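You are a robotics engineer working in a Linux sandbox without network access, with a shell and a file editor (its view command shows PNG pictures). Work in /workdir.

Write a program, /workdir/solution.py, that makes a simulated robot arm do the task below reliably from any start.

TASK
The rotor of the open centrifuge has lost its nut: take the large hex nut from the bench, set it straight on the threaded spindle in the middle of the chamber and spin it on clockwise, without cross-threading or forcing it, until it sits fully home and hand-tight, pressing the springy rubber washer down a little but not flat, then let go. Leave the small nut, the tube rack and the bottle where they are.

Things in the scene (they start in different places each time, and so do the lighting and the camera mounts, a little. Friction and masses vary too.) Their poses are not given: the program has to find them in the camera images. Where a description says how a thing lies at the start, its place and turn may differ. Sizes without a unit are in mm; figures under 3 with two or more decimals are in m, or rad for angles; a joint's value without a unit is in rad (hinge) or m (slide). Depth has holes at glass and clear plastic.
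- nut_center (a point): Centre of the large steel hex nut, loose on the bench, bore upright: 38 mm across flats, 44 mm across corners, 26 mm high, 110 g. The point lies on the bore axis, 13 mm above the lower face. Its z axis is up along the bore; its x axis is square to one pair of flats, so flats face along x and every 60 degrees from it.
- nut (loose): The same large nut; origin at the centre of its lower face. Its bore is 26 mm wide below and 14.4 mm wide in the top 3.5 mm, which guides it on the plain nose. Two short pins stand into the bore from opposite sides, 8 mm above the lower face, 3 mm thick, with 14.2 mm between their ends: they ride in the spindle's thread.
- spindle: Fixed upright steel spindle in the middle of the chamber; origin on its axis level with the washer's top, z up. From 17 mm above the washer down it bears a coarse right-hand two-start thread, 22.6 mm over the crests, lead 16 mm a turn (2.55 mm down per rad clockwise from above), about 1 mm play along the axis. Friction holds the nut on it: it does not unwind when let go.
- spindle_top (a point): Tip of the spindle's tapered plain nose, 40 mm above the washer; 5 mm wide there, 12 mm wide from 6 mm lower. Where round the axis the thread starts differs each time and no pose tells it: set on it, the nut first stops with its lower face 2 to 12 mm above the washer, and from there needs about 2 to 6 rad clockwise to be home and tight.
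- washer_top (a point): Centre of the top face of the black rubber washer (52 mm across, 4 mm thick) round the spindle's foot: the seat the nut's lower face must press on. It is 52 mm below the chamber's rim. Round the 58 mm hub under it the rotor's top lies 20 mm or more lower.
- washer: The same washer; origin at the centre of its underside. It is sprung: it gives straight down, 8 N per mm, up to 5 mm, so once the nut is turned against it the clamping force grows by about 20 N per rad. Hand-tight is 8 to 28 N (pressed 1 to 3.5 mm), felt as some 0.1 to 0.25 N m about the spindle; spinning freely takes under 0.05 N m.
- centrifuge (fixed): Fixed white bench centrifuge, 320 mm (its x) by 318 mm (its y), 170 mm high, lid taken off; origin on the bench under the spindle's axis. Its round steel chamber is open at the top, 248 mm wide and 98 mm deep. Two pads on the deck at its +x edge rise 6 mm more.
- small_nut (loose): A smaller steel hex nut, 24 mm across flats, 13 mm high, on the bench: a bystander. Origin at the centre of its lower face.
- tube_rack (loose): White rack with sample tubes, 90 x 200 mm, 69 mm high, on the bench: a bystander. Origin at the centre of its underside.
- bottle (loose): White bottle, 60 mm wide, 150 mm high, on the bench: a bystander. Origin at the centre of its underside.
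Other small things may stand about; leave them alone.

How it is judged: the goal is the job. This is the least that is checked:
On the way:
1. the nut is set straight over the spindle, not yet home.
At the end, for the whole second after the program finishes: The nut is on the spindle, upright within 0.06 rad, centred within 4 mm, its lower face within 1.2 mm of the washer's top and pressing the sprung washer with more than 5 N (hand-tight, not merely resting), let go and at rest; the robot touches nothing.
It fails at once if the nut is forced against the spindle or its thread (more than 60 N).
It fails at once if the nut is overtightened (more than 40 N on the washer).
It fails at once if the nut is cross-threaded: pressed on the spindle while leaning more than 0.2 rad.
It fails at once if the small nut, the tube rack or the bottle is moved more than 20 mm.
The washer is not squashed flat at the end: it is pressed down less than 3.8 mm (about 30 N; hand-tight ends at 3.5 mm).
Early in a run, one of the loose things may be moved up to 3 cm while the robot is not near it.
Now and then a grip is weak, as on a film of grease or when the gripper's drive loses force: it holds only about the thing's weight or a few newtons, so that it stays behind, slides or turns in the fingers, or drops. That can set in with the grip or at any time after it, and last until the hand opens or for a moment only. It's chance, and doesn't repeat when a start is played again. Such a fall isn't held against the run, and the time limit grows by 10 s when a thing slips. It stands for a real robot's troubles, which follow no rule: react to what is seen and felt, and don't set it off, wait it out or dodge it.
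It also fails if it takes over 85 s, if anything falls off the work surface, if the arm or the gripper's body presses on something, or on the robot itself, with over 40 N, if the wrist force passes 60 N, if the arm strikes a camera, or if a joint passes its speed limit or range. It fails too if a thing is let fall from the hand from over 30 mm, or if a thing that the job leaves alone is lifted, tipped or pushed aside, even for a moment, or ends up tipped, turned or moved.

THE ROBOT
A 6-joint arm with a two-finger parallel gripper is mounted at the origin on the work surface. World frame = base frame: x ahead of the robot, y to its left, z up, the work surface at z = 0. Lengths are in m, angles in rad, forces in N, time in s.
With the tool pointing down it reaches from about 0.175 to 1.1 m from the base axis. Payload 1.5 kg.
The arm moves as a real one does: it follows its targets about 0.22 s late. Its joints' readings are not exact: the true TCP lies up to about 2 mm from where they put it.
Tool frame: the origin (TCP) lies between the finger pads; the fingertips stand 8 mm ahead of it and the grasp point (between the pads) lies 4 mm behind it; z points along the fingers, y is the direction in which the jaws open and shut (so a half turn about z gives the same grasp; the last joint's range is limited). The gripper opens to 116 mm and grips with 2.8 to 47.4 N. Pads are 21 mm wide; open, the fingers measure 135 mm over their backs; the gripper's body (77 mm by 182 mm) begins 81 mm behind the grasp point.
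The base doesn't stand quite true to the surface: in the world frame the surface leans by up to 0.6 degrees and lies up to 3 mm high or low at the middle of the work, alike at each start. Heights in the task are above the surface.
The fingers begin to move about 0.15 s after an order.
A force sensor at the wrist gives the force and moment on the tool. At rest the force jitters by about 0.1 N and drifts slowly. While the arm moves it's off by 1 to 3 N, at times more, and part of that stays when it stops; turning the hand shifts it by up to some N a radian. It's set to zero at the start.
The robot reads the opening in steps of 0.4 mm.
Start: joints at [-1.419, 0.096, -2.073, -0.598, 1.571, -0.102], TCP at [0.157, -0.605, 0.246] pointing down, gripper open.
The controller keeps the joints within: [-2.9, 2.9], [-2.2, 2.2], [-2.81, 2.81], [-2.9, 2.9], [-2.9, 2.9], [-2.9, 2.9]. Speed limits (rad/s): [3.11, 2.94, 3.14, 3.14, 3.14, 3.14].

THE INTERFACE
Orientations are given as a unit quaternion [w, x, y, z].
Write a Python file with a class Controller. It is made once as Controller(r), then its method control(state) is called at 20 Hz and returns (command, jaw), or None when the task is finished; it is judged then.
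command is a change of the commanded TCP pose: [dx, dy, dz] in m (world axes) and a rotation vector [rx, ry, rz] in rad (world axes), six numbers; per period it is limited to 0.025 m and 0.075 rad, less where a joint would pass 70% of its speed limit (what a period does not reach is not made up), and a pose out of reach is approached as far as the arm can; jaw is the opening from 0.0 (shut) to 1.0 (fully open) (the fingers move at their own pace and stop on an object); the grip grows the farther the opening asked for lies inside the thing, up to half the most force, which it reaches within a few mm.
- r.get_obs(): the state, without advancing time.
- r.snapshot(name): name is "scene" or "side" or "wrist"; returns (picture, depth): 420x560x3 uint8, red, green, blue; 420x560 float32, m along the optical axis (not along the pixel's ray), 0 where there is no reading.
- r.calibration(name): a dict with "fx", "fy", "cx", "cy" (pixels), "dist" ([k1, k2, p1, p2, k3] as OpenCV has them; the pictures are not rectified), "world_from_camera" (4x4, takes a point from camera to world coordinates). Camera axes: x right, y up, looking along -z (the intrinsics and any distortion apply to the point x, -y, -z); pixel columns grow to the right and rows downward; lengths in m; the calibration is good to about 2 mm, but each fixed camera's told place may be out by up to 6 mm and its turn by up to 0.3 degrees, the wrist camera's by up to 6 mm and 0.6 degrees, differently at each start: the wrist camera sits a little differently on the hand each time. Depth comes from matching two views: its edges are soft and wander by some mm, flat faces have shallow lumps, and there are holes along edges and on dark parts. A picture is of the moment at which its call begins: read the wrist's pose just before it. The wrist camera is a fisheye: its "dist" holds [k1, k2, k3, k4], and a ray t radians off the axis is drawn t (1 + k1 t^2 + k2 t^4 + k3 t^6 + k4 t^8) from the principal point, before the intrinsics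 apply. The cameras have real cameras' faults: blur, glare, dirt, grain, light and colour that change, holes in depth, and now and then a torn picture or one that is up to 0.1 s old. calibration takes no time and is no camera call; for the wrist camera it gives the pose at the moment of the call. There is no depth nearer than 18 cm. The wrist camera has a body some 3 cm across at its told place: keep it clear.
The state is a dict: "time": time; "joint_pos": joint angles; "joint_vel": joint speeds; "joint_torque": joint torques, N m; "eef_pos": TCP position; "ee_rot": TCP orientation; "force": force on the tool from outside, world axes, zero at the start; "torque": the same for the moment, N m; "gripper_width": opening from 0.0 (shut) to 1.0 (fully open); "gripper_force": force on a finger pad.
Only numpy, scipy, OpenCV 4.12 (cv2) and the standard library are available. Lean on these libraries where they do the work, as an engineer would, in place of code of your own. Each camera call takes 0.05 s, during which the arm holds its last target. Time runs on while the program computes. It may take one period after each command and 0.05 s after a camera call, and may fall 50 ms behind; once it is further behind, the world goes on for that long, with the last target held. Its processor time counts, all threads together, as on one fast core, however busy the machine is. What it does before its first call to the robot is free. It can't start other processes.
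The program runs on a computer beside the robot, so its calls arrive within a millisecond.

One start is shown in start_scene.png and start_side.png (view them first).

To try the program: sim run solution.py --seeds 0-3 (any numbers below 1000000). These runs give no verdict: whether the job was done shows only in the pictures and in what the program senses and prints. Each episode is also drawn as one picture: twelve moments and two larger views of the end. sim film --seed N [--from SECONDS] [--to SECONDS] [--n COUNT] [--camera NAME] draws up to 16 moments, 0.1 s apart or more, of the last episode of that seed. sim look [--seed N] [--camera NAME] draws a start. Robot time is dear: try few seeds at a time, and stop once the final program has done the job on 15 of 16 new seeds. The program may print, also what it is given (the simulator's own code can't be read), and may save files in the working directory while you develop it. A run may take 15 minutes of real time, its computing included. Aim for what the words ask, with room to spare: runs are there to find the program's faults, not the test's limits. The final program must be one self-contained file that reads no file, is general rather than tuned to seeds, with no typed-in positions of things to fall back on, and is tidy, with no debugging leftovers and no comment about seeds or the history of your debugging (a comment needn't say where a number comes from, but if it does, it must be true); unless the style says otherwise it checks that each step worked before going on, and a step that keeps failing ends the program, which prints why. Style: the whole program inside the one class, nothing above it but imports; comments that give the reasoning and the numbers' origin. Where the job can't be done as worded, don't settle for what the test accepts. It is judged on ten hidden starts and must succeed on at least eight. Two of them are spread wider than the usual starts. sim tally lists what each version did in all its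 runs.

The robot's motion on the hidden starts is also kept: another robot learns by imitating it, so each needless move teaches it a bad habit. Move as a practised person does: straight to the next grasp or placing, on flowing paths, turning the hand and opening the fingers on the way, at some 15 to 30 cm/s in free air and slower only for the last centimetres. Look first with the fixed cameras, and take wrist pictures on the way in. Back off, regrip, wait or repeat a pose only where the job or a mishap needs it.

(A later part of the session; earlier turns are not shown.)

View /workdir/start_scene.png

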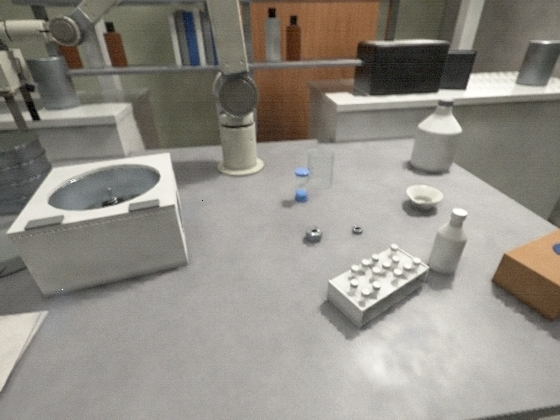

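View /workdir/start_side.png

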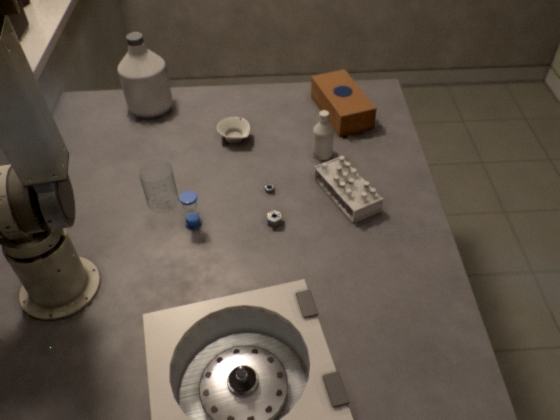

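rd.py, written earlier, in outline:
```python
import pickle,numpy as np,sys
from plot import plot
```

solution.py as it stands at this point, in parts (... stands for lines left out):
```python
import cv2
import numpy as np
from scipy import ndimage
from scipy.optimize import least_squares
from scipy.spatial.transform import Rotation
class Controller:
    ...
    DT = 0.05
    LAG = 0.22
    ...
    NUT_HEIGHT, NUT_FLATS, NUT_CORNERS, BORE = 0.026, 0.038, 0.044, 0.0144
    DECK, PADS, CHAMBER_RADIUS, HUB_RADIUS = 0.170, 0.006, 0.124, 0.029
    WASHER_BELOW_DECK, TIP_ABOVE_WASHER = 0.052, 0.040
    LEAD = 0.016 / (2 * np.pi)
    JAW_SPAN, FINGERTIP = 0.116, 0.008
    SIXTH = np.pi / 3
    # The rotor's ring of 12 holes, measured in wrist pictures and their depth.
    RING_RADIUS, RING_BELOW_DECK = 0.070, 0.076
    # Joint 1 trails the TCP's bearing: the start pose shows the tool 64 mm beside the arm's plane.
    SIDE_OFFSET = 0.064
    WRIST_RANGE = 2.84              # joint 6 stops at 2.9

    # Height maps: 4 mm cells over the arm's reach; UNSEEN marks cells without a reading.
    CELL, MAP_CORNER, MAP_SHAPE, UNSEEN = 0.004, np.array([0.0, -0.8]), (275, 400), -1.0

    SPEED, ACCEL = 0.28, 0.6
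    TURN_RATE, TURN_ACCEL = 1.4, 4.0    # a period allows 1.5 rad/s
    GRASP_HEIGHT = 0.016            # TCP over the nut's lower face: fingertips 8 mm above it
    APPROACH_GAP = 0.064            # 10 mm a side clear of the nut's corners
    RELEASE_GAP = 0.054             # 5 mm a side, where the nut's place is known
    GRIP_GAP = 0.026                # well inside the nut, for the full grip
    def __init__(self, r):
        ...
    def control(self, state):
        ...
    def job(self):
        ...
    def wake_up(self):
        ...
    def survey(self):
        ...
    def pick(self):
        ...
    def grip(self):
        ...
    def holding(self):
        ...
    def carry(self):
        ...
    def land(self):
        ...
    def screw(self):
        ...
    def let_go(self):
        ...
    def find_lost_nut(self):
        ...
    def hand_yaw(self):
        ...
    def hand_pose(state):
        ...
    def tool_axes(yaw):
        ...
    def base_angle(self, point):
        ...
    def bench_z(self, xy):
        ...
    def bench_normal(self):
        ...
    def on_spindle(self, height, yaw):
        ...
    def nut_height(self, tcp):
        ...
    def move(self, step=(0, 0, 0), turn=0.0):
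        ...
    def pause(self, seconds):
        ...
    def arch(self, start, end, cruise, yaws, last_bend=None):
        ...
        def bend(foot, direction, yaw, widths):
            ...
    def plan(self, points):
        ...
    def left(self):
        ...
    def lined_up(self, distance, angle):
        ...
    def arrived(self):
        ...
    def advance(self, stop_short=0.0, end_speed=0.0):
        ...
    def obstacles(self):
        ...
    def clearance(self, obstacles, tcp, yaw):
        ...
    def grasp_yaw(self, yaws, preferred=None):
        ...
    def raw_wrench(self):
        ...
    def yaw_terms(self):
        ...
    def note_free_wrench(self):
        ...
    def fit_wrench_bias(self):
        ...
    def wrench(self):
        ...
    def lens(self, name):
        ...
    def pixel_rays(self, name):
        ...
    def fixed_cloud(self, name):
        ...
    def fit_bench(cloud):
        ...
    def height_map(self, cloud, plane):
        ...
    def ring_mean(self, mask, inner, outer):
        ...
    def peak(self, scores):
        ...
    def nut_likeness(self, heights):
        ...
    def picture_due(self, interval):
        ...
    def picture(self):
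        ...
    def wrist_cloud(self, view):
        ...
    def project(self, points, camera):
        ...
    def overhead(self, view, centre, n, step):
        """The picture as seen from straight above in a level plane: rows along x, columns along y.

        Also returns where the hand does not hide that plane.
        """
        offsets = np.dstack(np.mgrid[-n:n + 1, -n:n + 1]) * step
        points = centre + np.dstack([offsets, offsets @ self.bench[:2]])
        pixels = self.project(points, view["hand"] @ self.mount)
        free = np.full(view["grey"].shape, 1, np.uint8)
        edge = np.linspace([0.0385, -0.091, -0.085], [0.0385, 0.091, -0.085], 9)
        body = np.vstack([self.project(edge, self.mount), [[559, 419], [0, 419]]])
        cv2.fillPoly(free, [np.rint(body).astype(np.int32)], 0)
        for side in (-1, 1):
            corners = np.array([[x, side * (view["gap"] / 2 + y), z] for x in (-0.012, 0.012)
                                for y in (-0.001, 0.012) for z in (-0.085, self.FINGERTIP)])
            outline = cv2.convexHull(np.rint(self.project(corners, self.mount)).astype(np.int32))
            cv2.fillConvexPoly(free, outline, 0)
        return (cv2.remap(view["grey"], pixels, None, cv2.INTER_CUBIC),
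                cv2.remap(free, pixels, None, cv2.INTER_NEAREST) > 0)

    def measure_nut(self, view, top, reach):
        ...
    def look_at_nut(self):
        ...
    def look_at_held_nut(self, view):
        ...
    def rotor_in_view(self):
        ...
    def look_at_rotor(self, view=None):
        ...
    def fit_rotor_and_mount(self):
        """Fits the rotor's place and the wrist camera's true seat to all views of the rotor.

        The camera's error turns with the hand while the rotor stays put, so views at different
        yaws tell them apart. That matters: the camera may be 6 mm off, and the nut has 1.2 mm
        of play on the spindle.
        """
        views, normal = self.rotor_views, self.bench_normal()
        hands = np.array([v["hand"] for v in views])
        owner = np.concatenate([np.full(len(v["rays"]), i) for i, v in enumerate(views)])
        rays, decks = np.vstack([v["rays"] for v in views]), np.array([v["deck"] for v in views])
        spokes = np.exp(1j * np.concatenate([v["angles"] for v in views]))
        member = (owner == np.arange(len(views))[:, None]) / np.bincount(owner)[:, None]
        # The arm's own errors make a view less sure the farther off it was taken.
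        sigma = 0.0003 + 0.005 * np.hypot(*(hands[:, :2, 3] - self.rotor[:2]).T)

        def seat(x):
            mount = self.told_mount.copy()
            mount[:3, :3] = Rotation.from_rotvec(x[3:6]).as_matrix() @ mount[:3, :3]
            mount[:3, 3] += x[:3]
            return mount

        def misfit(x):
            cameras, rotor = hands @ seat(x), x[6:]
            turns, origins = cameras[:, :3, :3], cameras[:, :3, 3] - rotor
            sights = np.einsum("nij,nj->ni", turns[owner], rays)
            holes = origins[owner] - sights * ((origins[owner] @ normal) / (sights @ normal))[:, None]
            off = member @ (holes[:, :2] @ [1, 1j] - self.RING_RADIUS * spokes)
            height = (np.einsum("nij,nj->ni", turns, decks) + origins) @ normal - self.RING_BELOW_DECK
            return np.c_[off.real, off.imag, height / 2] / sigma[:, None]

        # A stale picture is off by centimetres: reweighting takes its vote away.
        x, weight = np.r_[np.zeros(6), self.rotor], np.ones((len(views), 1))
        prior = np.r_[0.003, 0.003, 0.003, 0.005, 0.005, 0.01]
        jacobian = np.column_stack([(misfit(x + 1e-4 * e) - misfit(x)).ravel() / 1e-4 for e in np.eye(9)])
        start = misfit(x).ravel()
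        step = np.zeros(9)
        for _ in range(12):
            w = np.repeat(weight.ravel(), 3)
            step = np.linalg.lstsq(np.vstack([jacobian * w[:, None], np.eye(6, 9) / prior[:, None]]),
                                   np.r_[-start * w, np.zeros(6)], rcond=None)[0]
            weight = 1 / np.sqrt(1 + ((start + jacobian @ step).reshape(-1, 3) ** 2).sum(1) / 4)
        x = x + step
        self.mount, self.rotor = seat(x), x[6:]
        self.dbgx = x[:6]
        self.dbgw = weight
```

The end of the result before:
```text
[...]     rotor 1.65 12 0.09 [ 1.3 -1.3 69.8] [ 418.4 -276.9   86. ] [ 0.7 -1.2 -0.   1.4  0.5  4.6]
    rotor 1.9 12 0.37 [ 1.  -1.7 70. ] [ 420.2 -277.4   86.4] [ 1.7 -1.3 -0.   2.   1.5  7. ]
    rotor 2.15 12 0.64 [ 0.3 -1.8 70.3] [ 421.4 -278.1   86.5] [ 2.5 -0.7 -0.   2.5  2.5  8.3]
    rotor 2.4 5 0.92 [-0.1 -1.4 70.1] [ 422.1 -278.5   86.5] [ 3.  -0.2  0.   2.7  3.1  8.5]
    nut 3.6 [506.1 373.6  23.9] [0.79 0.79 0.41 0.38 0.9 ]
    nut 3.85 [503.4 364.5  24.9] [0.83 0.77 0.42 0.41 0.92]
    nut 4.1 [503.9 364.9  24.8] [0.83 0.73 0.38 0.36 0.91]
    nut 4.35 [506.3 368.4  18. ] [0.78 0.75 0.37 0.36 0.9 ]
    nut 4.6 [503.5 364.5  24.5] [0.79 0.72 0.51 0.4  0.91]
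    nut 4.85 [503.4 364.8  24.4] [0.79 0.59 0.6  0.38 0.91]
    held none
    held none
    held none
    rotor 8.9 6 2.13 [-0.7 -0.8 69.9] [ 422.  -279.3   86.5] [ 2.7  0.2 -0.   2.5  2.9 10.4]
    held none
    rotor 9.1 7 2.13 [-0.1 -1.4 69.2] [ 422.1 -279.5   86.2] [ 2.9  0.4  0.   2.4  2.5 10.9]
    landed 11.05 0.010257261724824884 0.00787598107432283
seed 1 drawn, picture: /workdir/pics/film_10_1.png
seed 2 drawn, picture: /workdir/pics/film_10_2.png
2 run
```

```bash
cd /workdir; python3 rd.py 14438 s a.png; echo; python3 rd.py 10624 s b.png; python3 - <<'E'
from rd import *;import cv2
o=[]
for n in (14438,10624):
    P=[r for r in load(n) if r[0]=='pic' and r[1]=='wrist']
    o.append(np.hstack([cv2.resize(p[3][0][180:280,225:335,::-1],None,fx=4,fy=4,interpolation=cv2.INTER_CUBIC) for p in P[-4:]]))
cv2.imwrite('c.png',np.vstack(o))
E
```

View /workdir/a.png

View /workdir/b.png

View /workdir/c.png

View /workdir/pics/film_10_1.png

```text
0.0 ['pick']; 4.75 ['pick', 'pause']; 4.85 ['pick', 'grip']; 5.25 ['carry']; 8.0 ['land']; 8.7 ['screw']; 14.6 ['screw', 'pause']; 15.2 ['let_go']; 16.3 ['let_go', 'pause']; 16.5 []; 
0.0 ['pick']; 5.15 ['pick', 'pause']; 5.25 ['pick', 'grip']; 5.65 ['carry']; 9.2 ['land']; 11.05 ['screw']; 17.1 ['screw', 'pause']; 17.7 ['let_go']; 18.8 ['let_go', 'pause']; 19.0 [];
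```

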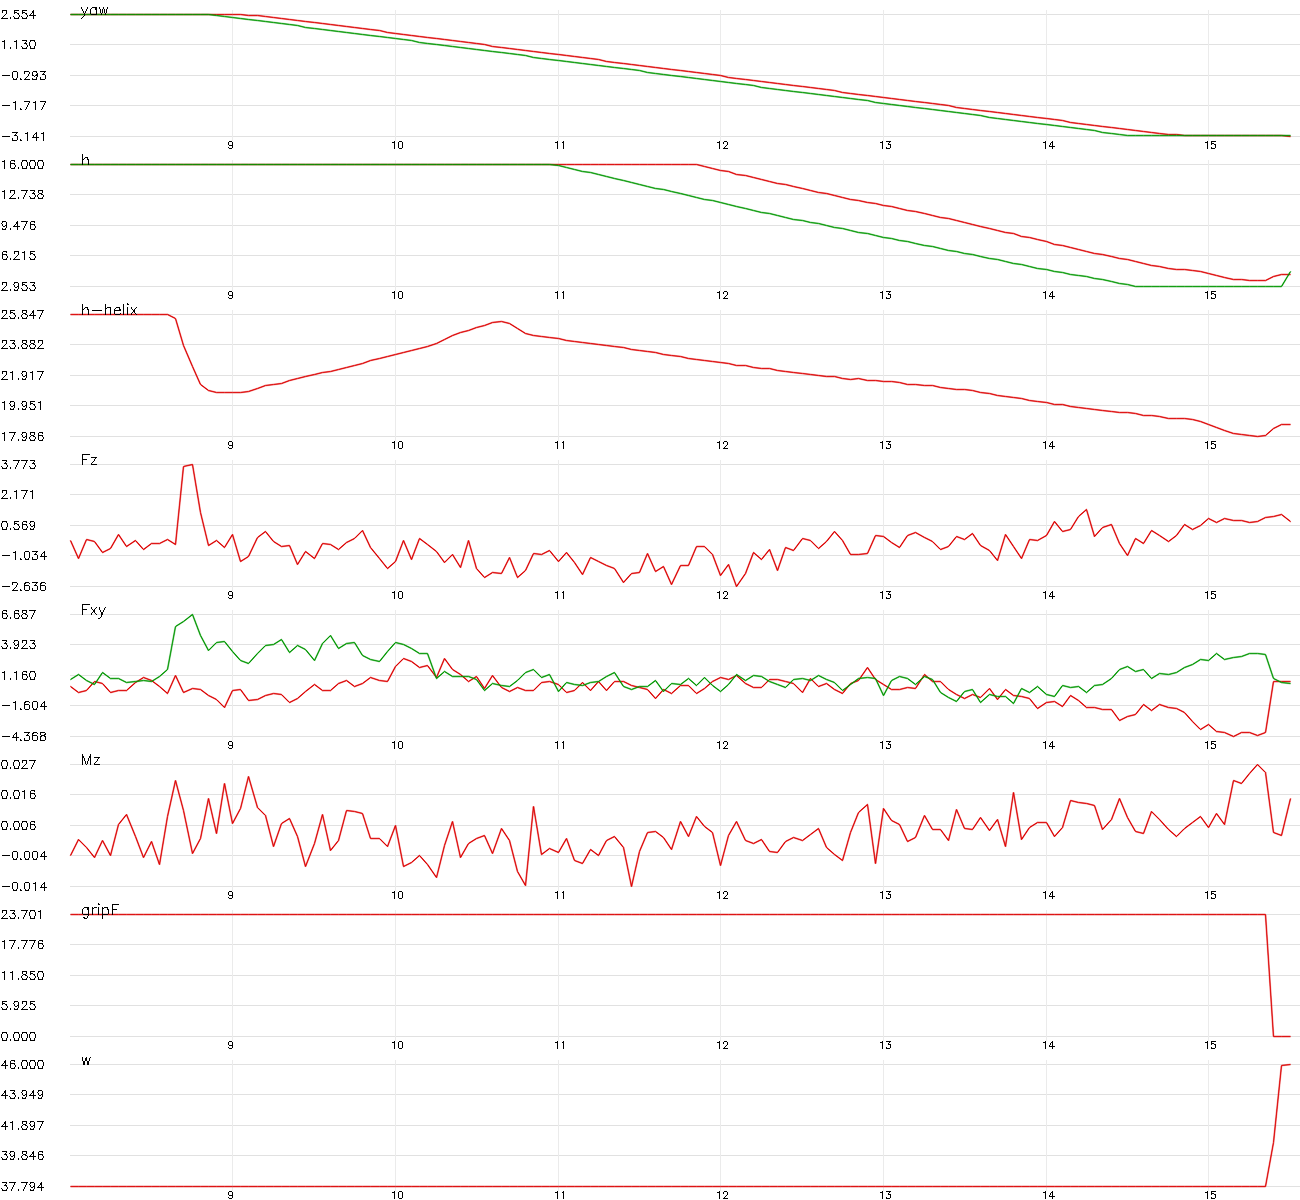

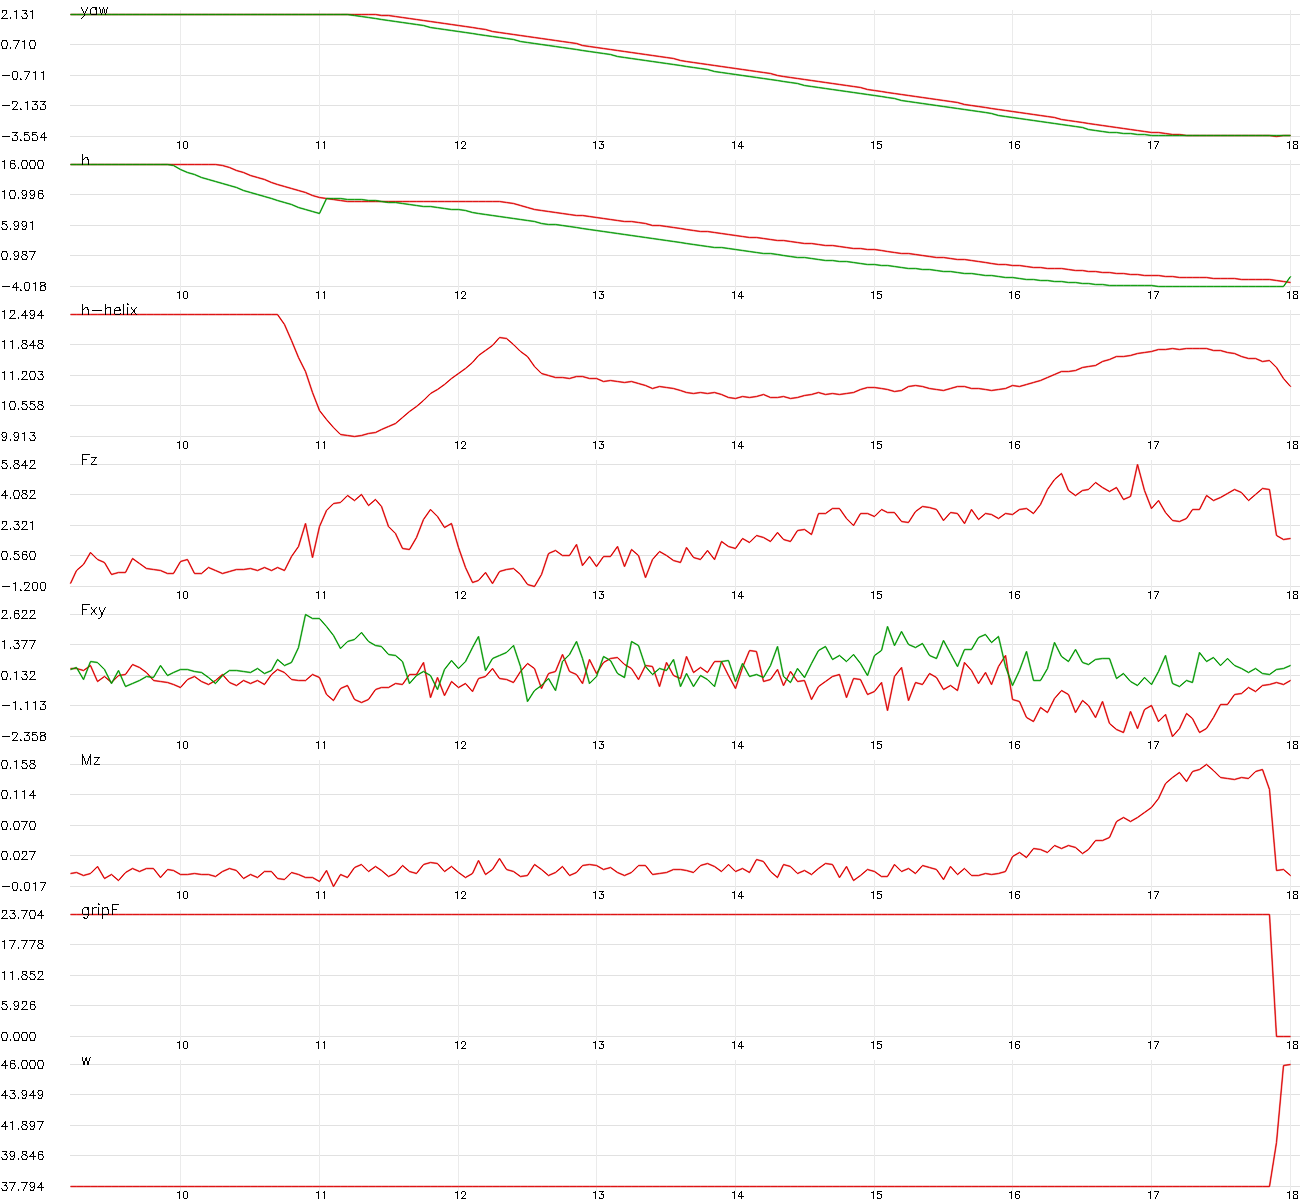

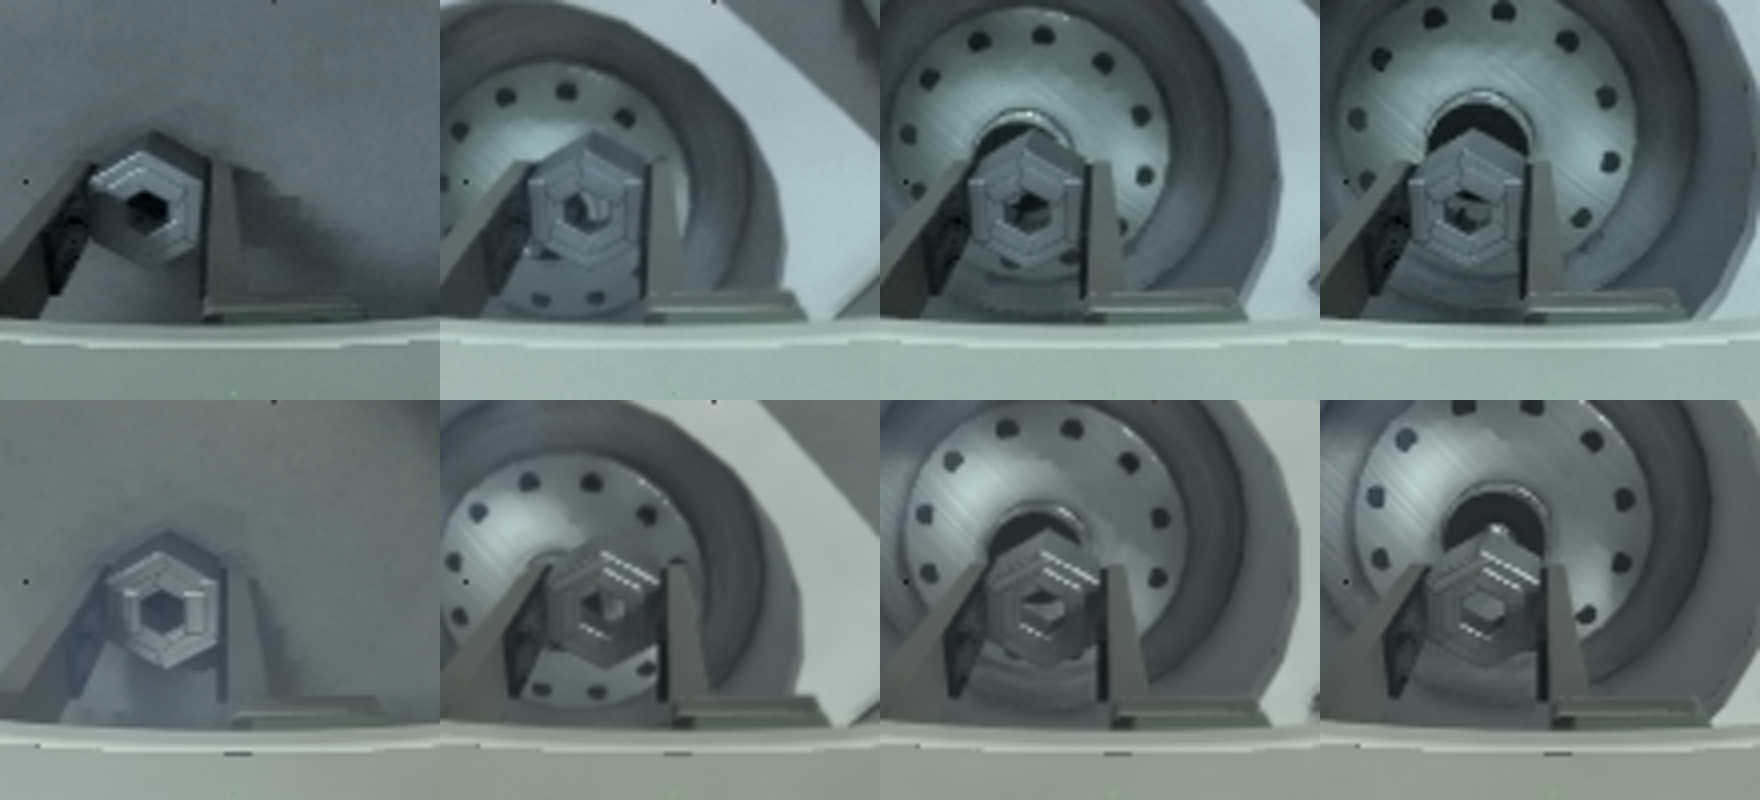

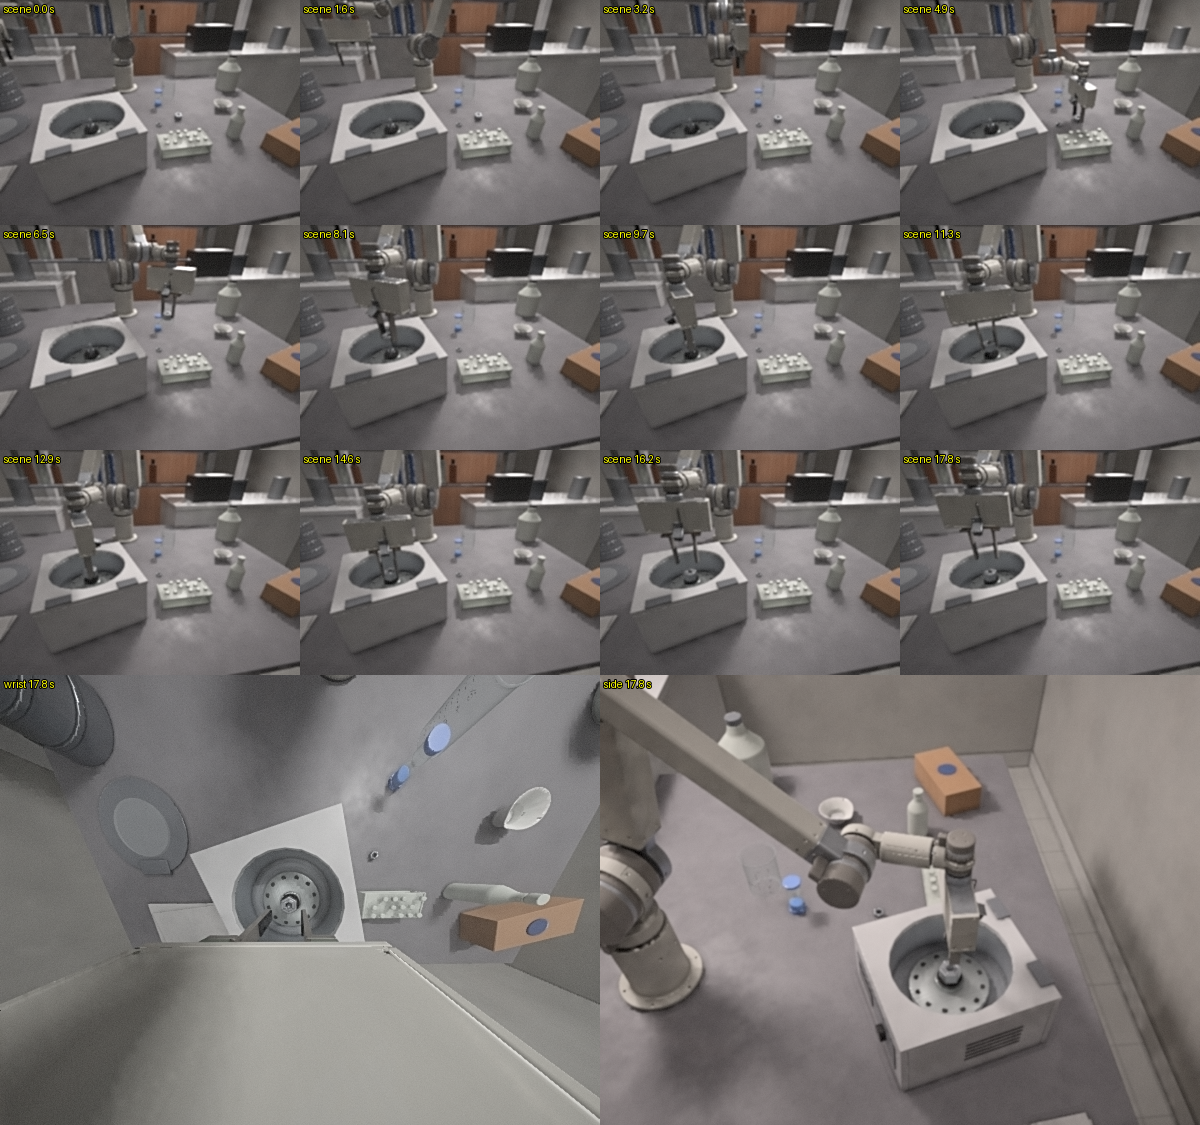

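```bash
cd /workdir; python3 - <<'E'
s=open('solution.py').read()
a=s.index("        edge = np.linspace([0.0385");b=s.index("        for side in (-1, 1):")
s=s[:a]+"        free[self.BODY_ROW:] = 0\n"+s[b:]
s=s.replace("    WRIST_RANGE = 2.84","    BODY_ROW = 252                  # the gripper's body fills the wrist picture from about here down\n    WRIST_RANGE = 2.84")
s=s.replace("prior = np.r_[0.003, 0.003, 0.003, 0.005, 0.005, 0.01]","prior = self.PRIOR")
s=s.replace("    DT = 0.05","    PRIOR = np.r_[0.003, 0.003, 0.003, 0.005, 0.005, 0.01]\n    DT = 0.05")
open('solution.py','w').write(s)
E
cat > off.py <<'E'
from rd import load
import numpy as np,solution,io,contextlib
from scipy.spatial.transform import Rotation as Rot
np.set_printoptions(precision=1,suppress=True,linewidth=170)
class R:
    def __init__(s,L): s.cal={r[1]:r[2] for r in L[::-1] if r[0]=='cal'};s.pics=[r for r in L if r[0]=='pic'];s.i=0
    def calibration(s,n):return s.cal[n]
    def get_obs(s):return s.pics[min(s.i,len(s.pics)-1)][2]
    def snapshot(s,n):s.i+=1;return s.pics[s.i-1][3]
def start(n):
    L=load(n);r=R(L);c=solution.Controller(r);c.state=r.pics[0][2];c.wake_up();c.survey();return L,r,c
if __name__=='__main__':
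  for n,f in((14438,652),(10624,428)):
    x=np.load(f'data/x_{f}.npy')
    for pr in (.01,.03):
        L,r,c=start(n);c.PRIOR=np.r_[.004,.004,.003,.005,.005,pr]
        M=c.told_mount.copy();M[:3,3]+=x[:3];M[:3,:3]=Rot.from_rotvec(x[3:6]).as_matrix()@M[:3,:3]
        while r.i<len(r.pics):
            c.state=r.get_obs();v=c.picture()
            if np.hypot(*(c.state['eef_pos']-c.rotor)[:2])<.1 or c.state['time']<3:
                with contextlib.redirect_stdout(io.StringIO()): ok=c.look_at_rotor(v)
                if ok:print(n,pr,round(c.state['time'],2),len(c.rotor_views[-1]['rays']),'tcp err',(c.mount@np.linalg.inv(M))[:3,3]*1e3,'rotor err',(c.rotor-x[6:9])*1e3,c.dbgx*1e3)
        print(c.dbgw)
E
python3 off.py; python3 rd.py 10624 m a.png
```

View /workdir/a.png

```text
14438 0.01 1.55 8 tcp err [-2.5 -4.3  0.1] rotor err [-7.5 15.4 -1.7] [ 0. -0.  0.  0. -0.  0.]
14438 0.01 1.8 9 tcp err [-2.  -4.3  0.1] rotor err [-6.9 14.2 -1.4] [ 0.5  0.   0.  -0.3  0.1  0.5]
14438 0.01 2.05 11 tcp err [-0.3 -4.1  0.1] rotor err [-4.8 12.6 -0.9] [ 2.   0.3  0.  -0.5  0.7  2.8]
14438 0.01 2.3 12 tcp err [ 1.6 -3.   0.2] rotor err [-2.4 11.1 -0.4] [ 3.8  1.5  0.  -0.7  1.5  4.3]
14438 0.01 2.55 12 tcp err [ 3.  -1.4  0.3] rotor err [-0.1  9.8 -0.1] [ 5.   3.2  0.  -0.7  2.6  5.3]
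14438 0.01 2.8 9 tcp err [3.6 0.3 0.4] rotor err [1.5 8.9 0.1] [ 5.3  4.9  0.  -0.5  3.8  5.2]
14438 0.01 7.5 5 tcp err [0.3 1.8 0.3] rotor err [0.7 1.9 0.2] [ 1.9  7.2  0.   0.2  2.7 15.4]
14438 0.01 7.7 8 tcp err [0.1 2.1 0.3] rotor err [ 0.8  1.5 -0.1] [ 1.8  7.6  0.   0.7  2.4 15.9]
14438 0.01 7.9 8 tcp err [0.  1.9 0.3] rotor err [ 0.8  1.5 -0. ] [ 1.7  7.4  0.   0.2  2.7 15.9]
[0.9 0.9 0.9 1.  0.9 0.9 1.  0.9 1. ]
14438 0.03 1.55 8 tcp err [-2.5 -4.3  0.1] rotor err [-7.5 15.4 -1.7] [-0.  0.  0. -0.  0. -0.]
14438 0.03 1.8 9 tcp err [-1.9 -4.4  0.1] rotor err [-6.4 13.2 -1.4] [ 0.5  0.1  0.  -0.4  0.1  3.2]
14438 0.03 2.05 11 tcp err [-0.7 -4.2  0.1] rotor err [-3.9  9.2 -1. ] [ 1.5  0.8  0.  -1.1  0.2 11.2]
14438 0.03 2.3 12 tcp err [ 0.6 -2.9  0.2] rotor err [-1.8  6.5 -0.6] [ 2.7  2.2  0.  -1.7  0.6 14.6]
14438 0.03 2.55 12 tcp err [ 1.6 -1.2  0.2] rotor err [ 0.1  4.4 -0.2] [ 3.5  4.   0.  -1.8  1.3 16.6]
14438 0.03 2.8 10 tcp err [2.1 0.4 0.3] rotor err [1.3 3.8 0.1] [ 3.8  5.6  0.  -1.4  2.5 15.6]
14438 0.03 7.5 5 tcp err [0.1 0.4 0.2] rotor err [-0.2  0.2  0.2] [ 1.8  6.1  0.  -0.7  1.1 21.7]
14438 0.03 7.7 8 tcp err [0.1 0.7 0.2] rotor err [ 0.1  0.1 -0.1] [ 1.8  6.5  0.  -0.4  1.1 21.5]
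14438 0.03 7.9 7 tcp err [-0.1  0.8  0.2] rotor err [ 0.2  0.4 -0. ] [ 1.6  6.4  0.  -0.8  1.9 20.3]
[1.  0.9 0.9 1.  0.9 0.8 1.  0.9 0.9]
10624 0.01 0.9 8 tcp err [-3.7  1.1  0.4] rotor err [-7.   3.  -2.2] [-0. -0. -0. -0. -0.  0.]
10624 0.01 1.15 12 tcp err [-4.   0.6  0.3] rotor err [-6.2  3.3 -2. ] [-0.3 -0.4 -0.   0.4 -0.3  1. ]
10624 0.01 1.4 12 tcp err [-3.9 -0.4  0.3] rotor err [-5.1  3.7 -1.7] [-0.2 -1.2 -0.   1.  -0.4  2.5]
10624 0.01 1.65 12 tcp err [-2.9 -1.3  0.3] rotor err [-3.4  3.4 -1.3] [ 0.7 -1.8 -0.   1.7 -0.1  4.2]
10624 0.01 1.9 12 tcp err [-1.4 -1.4  0.3] rotor err [-1.7  2.7 -0.9] [ 2.1 -1.6  0.   2.7  0.2  5.8]
10624 0.01 2.15 12 tcp err [-0.3 -0.7  0.3] rotor err [-0.4  1.7 -0.8] [ 3.1 -0.5  0.   3.8  0.7  7.6]
10624 0.01 2.4 7 tcp err [ 0.2 -0.   0.4] rotor err [ 0.3  1.2 -0.7] [3.5 0.3 0.  4.7 1.3 8.1]
10624 0.01 8.7 5 tcp err [0.1 0.5 0.4] rotor err [ 0.3  0.3 -0.7] [ 3.4  0.9  0.   4.4  1.2 10.1]
10624 0.01 8.9 8 tcp err [0.  0.4 0.4] rotor err [ 0.2  0.3 -0.7] [ 3.3  0.8  0.   4.4  1.2 10.3]
10624 0.01 9.1 8 tcp err [0.2 0.6 0.3] rotor err [ 0.3  0.2 -0.9] [ 3.5  1.   0.   4.5  0.7 10.3]
[0.9 1.  1.  1.  1.  1.  0.9 1.  0.9 0.4]
10624 0.03 0.9 8 tcp err [-3.7  1.1  0.4] rotor err [-7.   3.  -2.2] [-0.  0. -0.  0.  0.  0.]
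10624 0.03 1.15 12 tcp err [-3.9  0.5  0.3] rotor err [-5.4  2.5 -2. ] [-0.2 -0.2 -0.   0.3 -0.3  4.5]
10624 0.03 1.4 12 tcp err [-3.9  0.   0.3] rotor err [-4.4  2.1 -1.7] [-0.3 -0.4  0.   0.5 -0.4  7.7]
10624 0.03 1.65 12 tcp err [-3.  -0.3  0.3] rotor err [-3.   1.1 -1.4] [ 0.5 -0.4  0.   0.9 -0.2 10.9]
10624 0.03 1.9 12 tcp err [-1.9  0.   0.3] rotor err [-1.5 -0.3 -1. ] [ 1.5  0.2  0.   1.6 -0.1 14.2]
10624 0.03 2.15 12 tcp err [-1.2  1.   0.3] rotor err [-0.6 -1.8 -0.9] [ 2.1  1.6  0.   2.4  0.3 17.3]
10624 0.03 2.4 8 tcp err [-0.9  1.7  0.4] rotor err [-0.1 -2.5 -0.8] [ 2.3  2.5  0.   3.1  0.9 18.3]
10624 0.03 8.7 5 tcp err [-0.2  0.5  0.4] rotor err [ 0.1 -0.2 -0.8] [ 3.   1.   0.   4.   1.2 12.3]
10624 0.03 8.9 8 tcp err [-0.2  0.4  0.4] rotor err [ 0.1  0.1 -0.7] [ 3.   0.8  0.   4.   1.3 11.8]
10624 0.03 9.1 8 tcp err [0.  0.6 0.3] rotor err [ 0.3 -0.1 -0.9] [ 3.3  1.   0.   4.1  0.8 11.8]
[0.9 1.  1.  1.  1.  1.  0.9 1.  0.9 0.4]
0.0 ['pick']; 5.15 ['pick', 'pause']; 5.25 ['pick', 'grip']; 5.65 ['carry']; 9.2 ['land']; 11.05 ['screw']; 17.1 ['screw', 'pause']; 17.7 ['let_go']; 18.8 ['let_go', 'pause']; 19.0 [];
```

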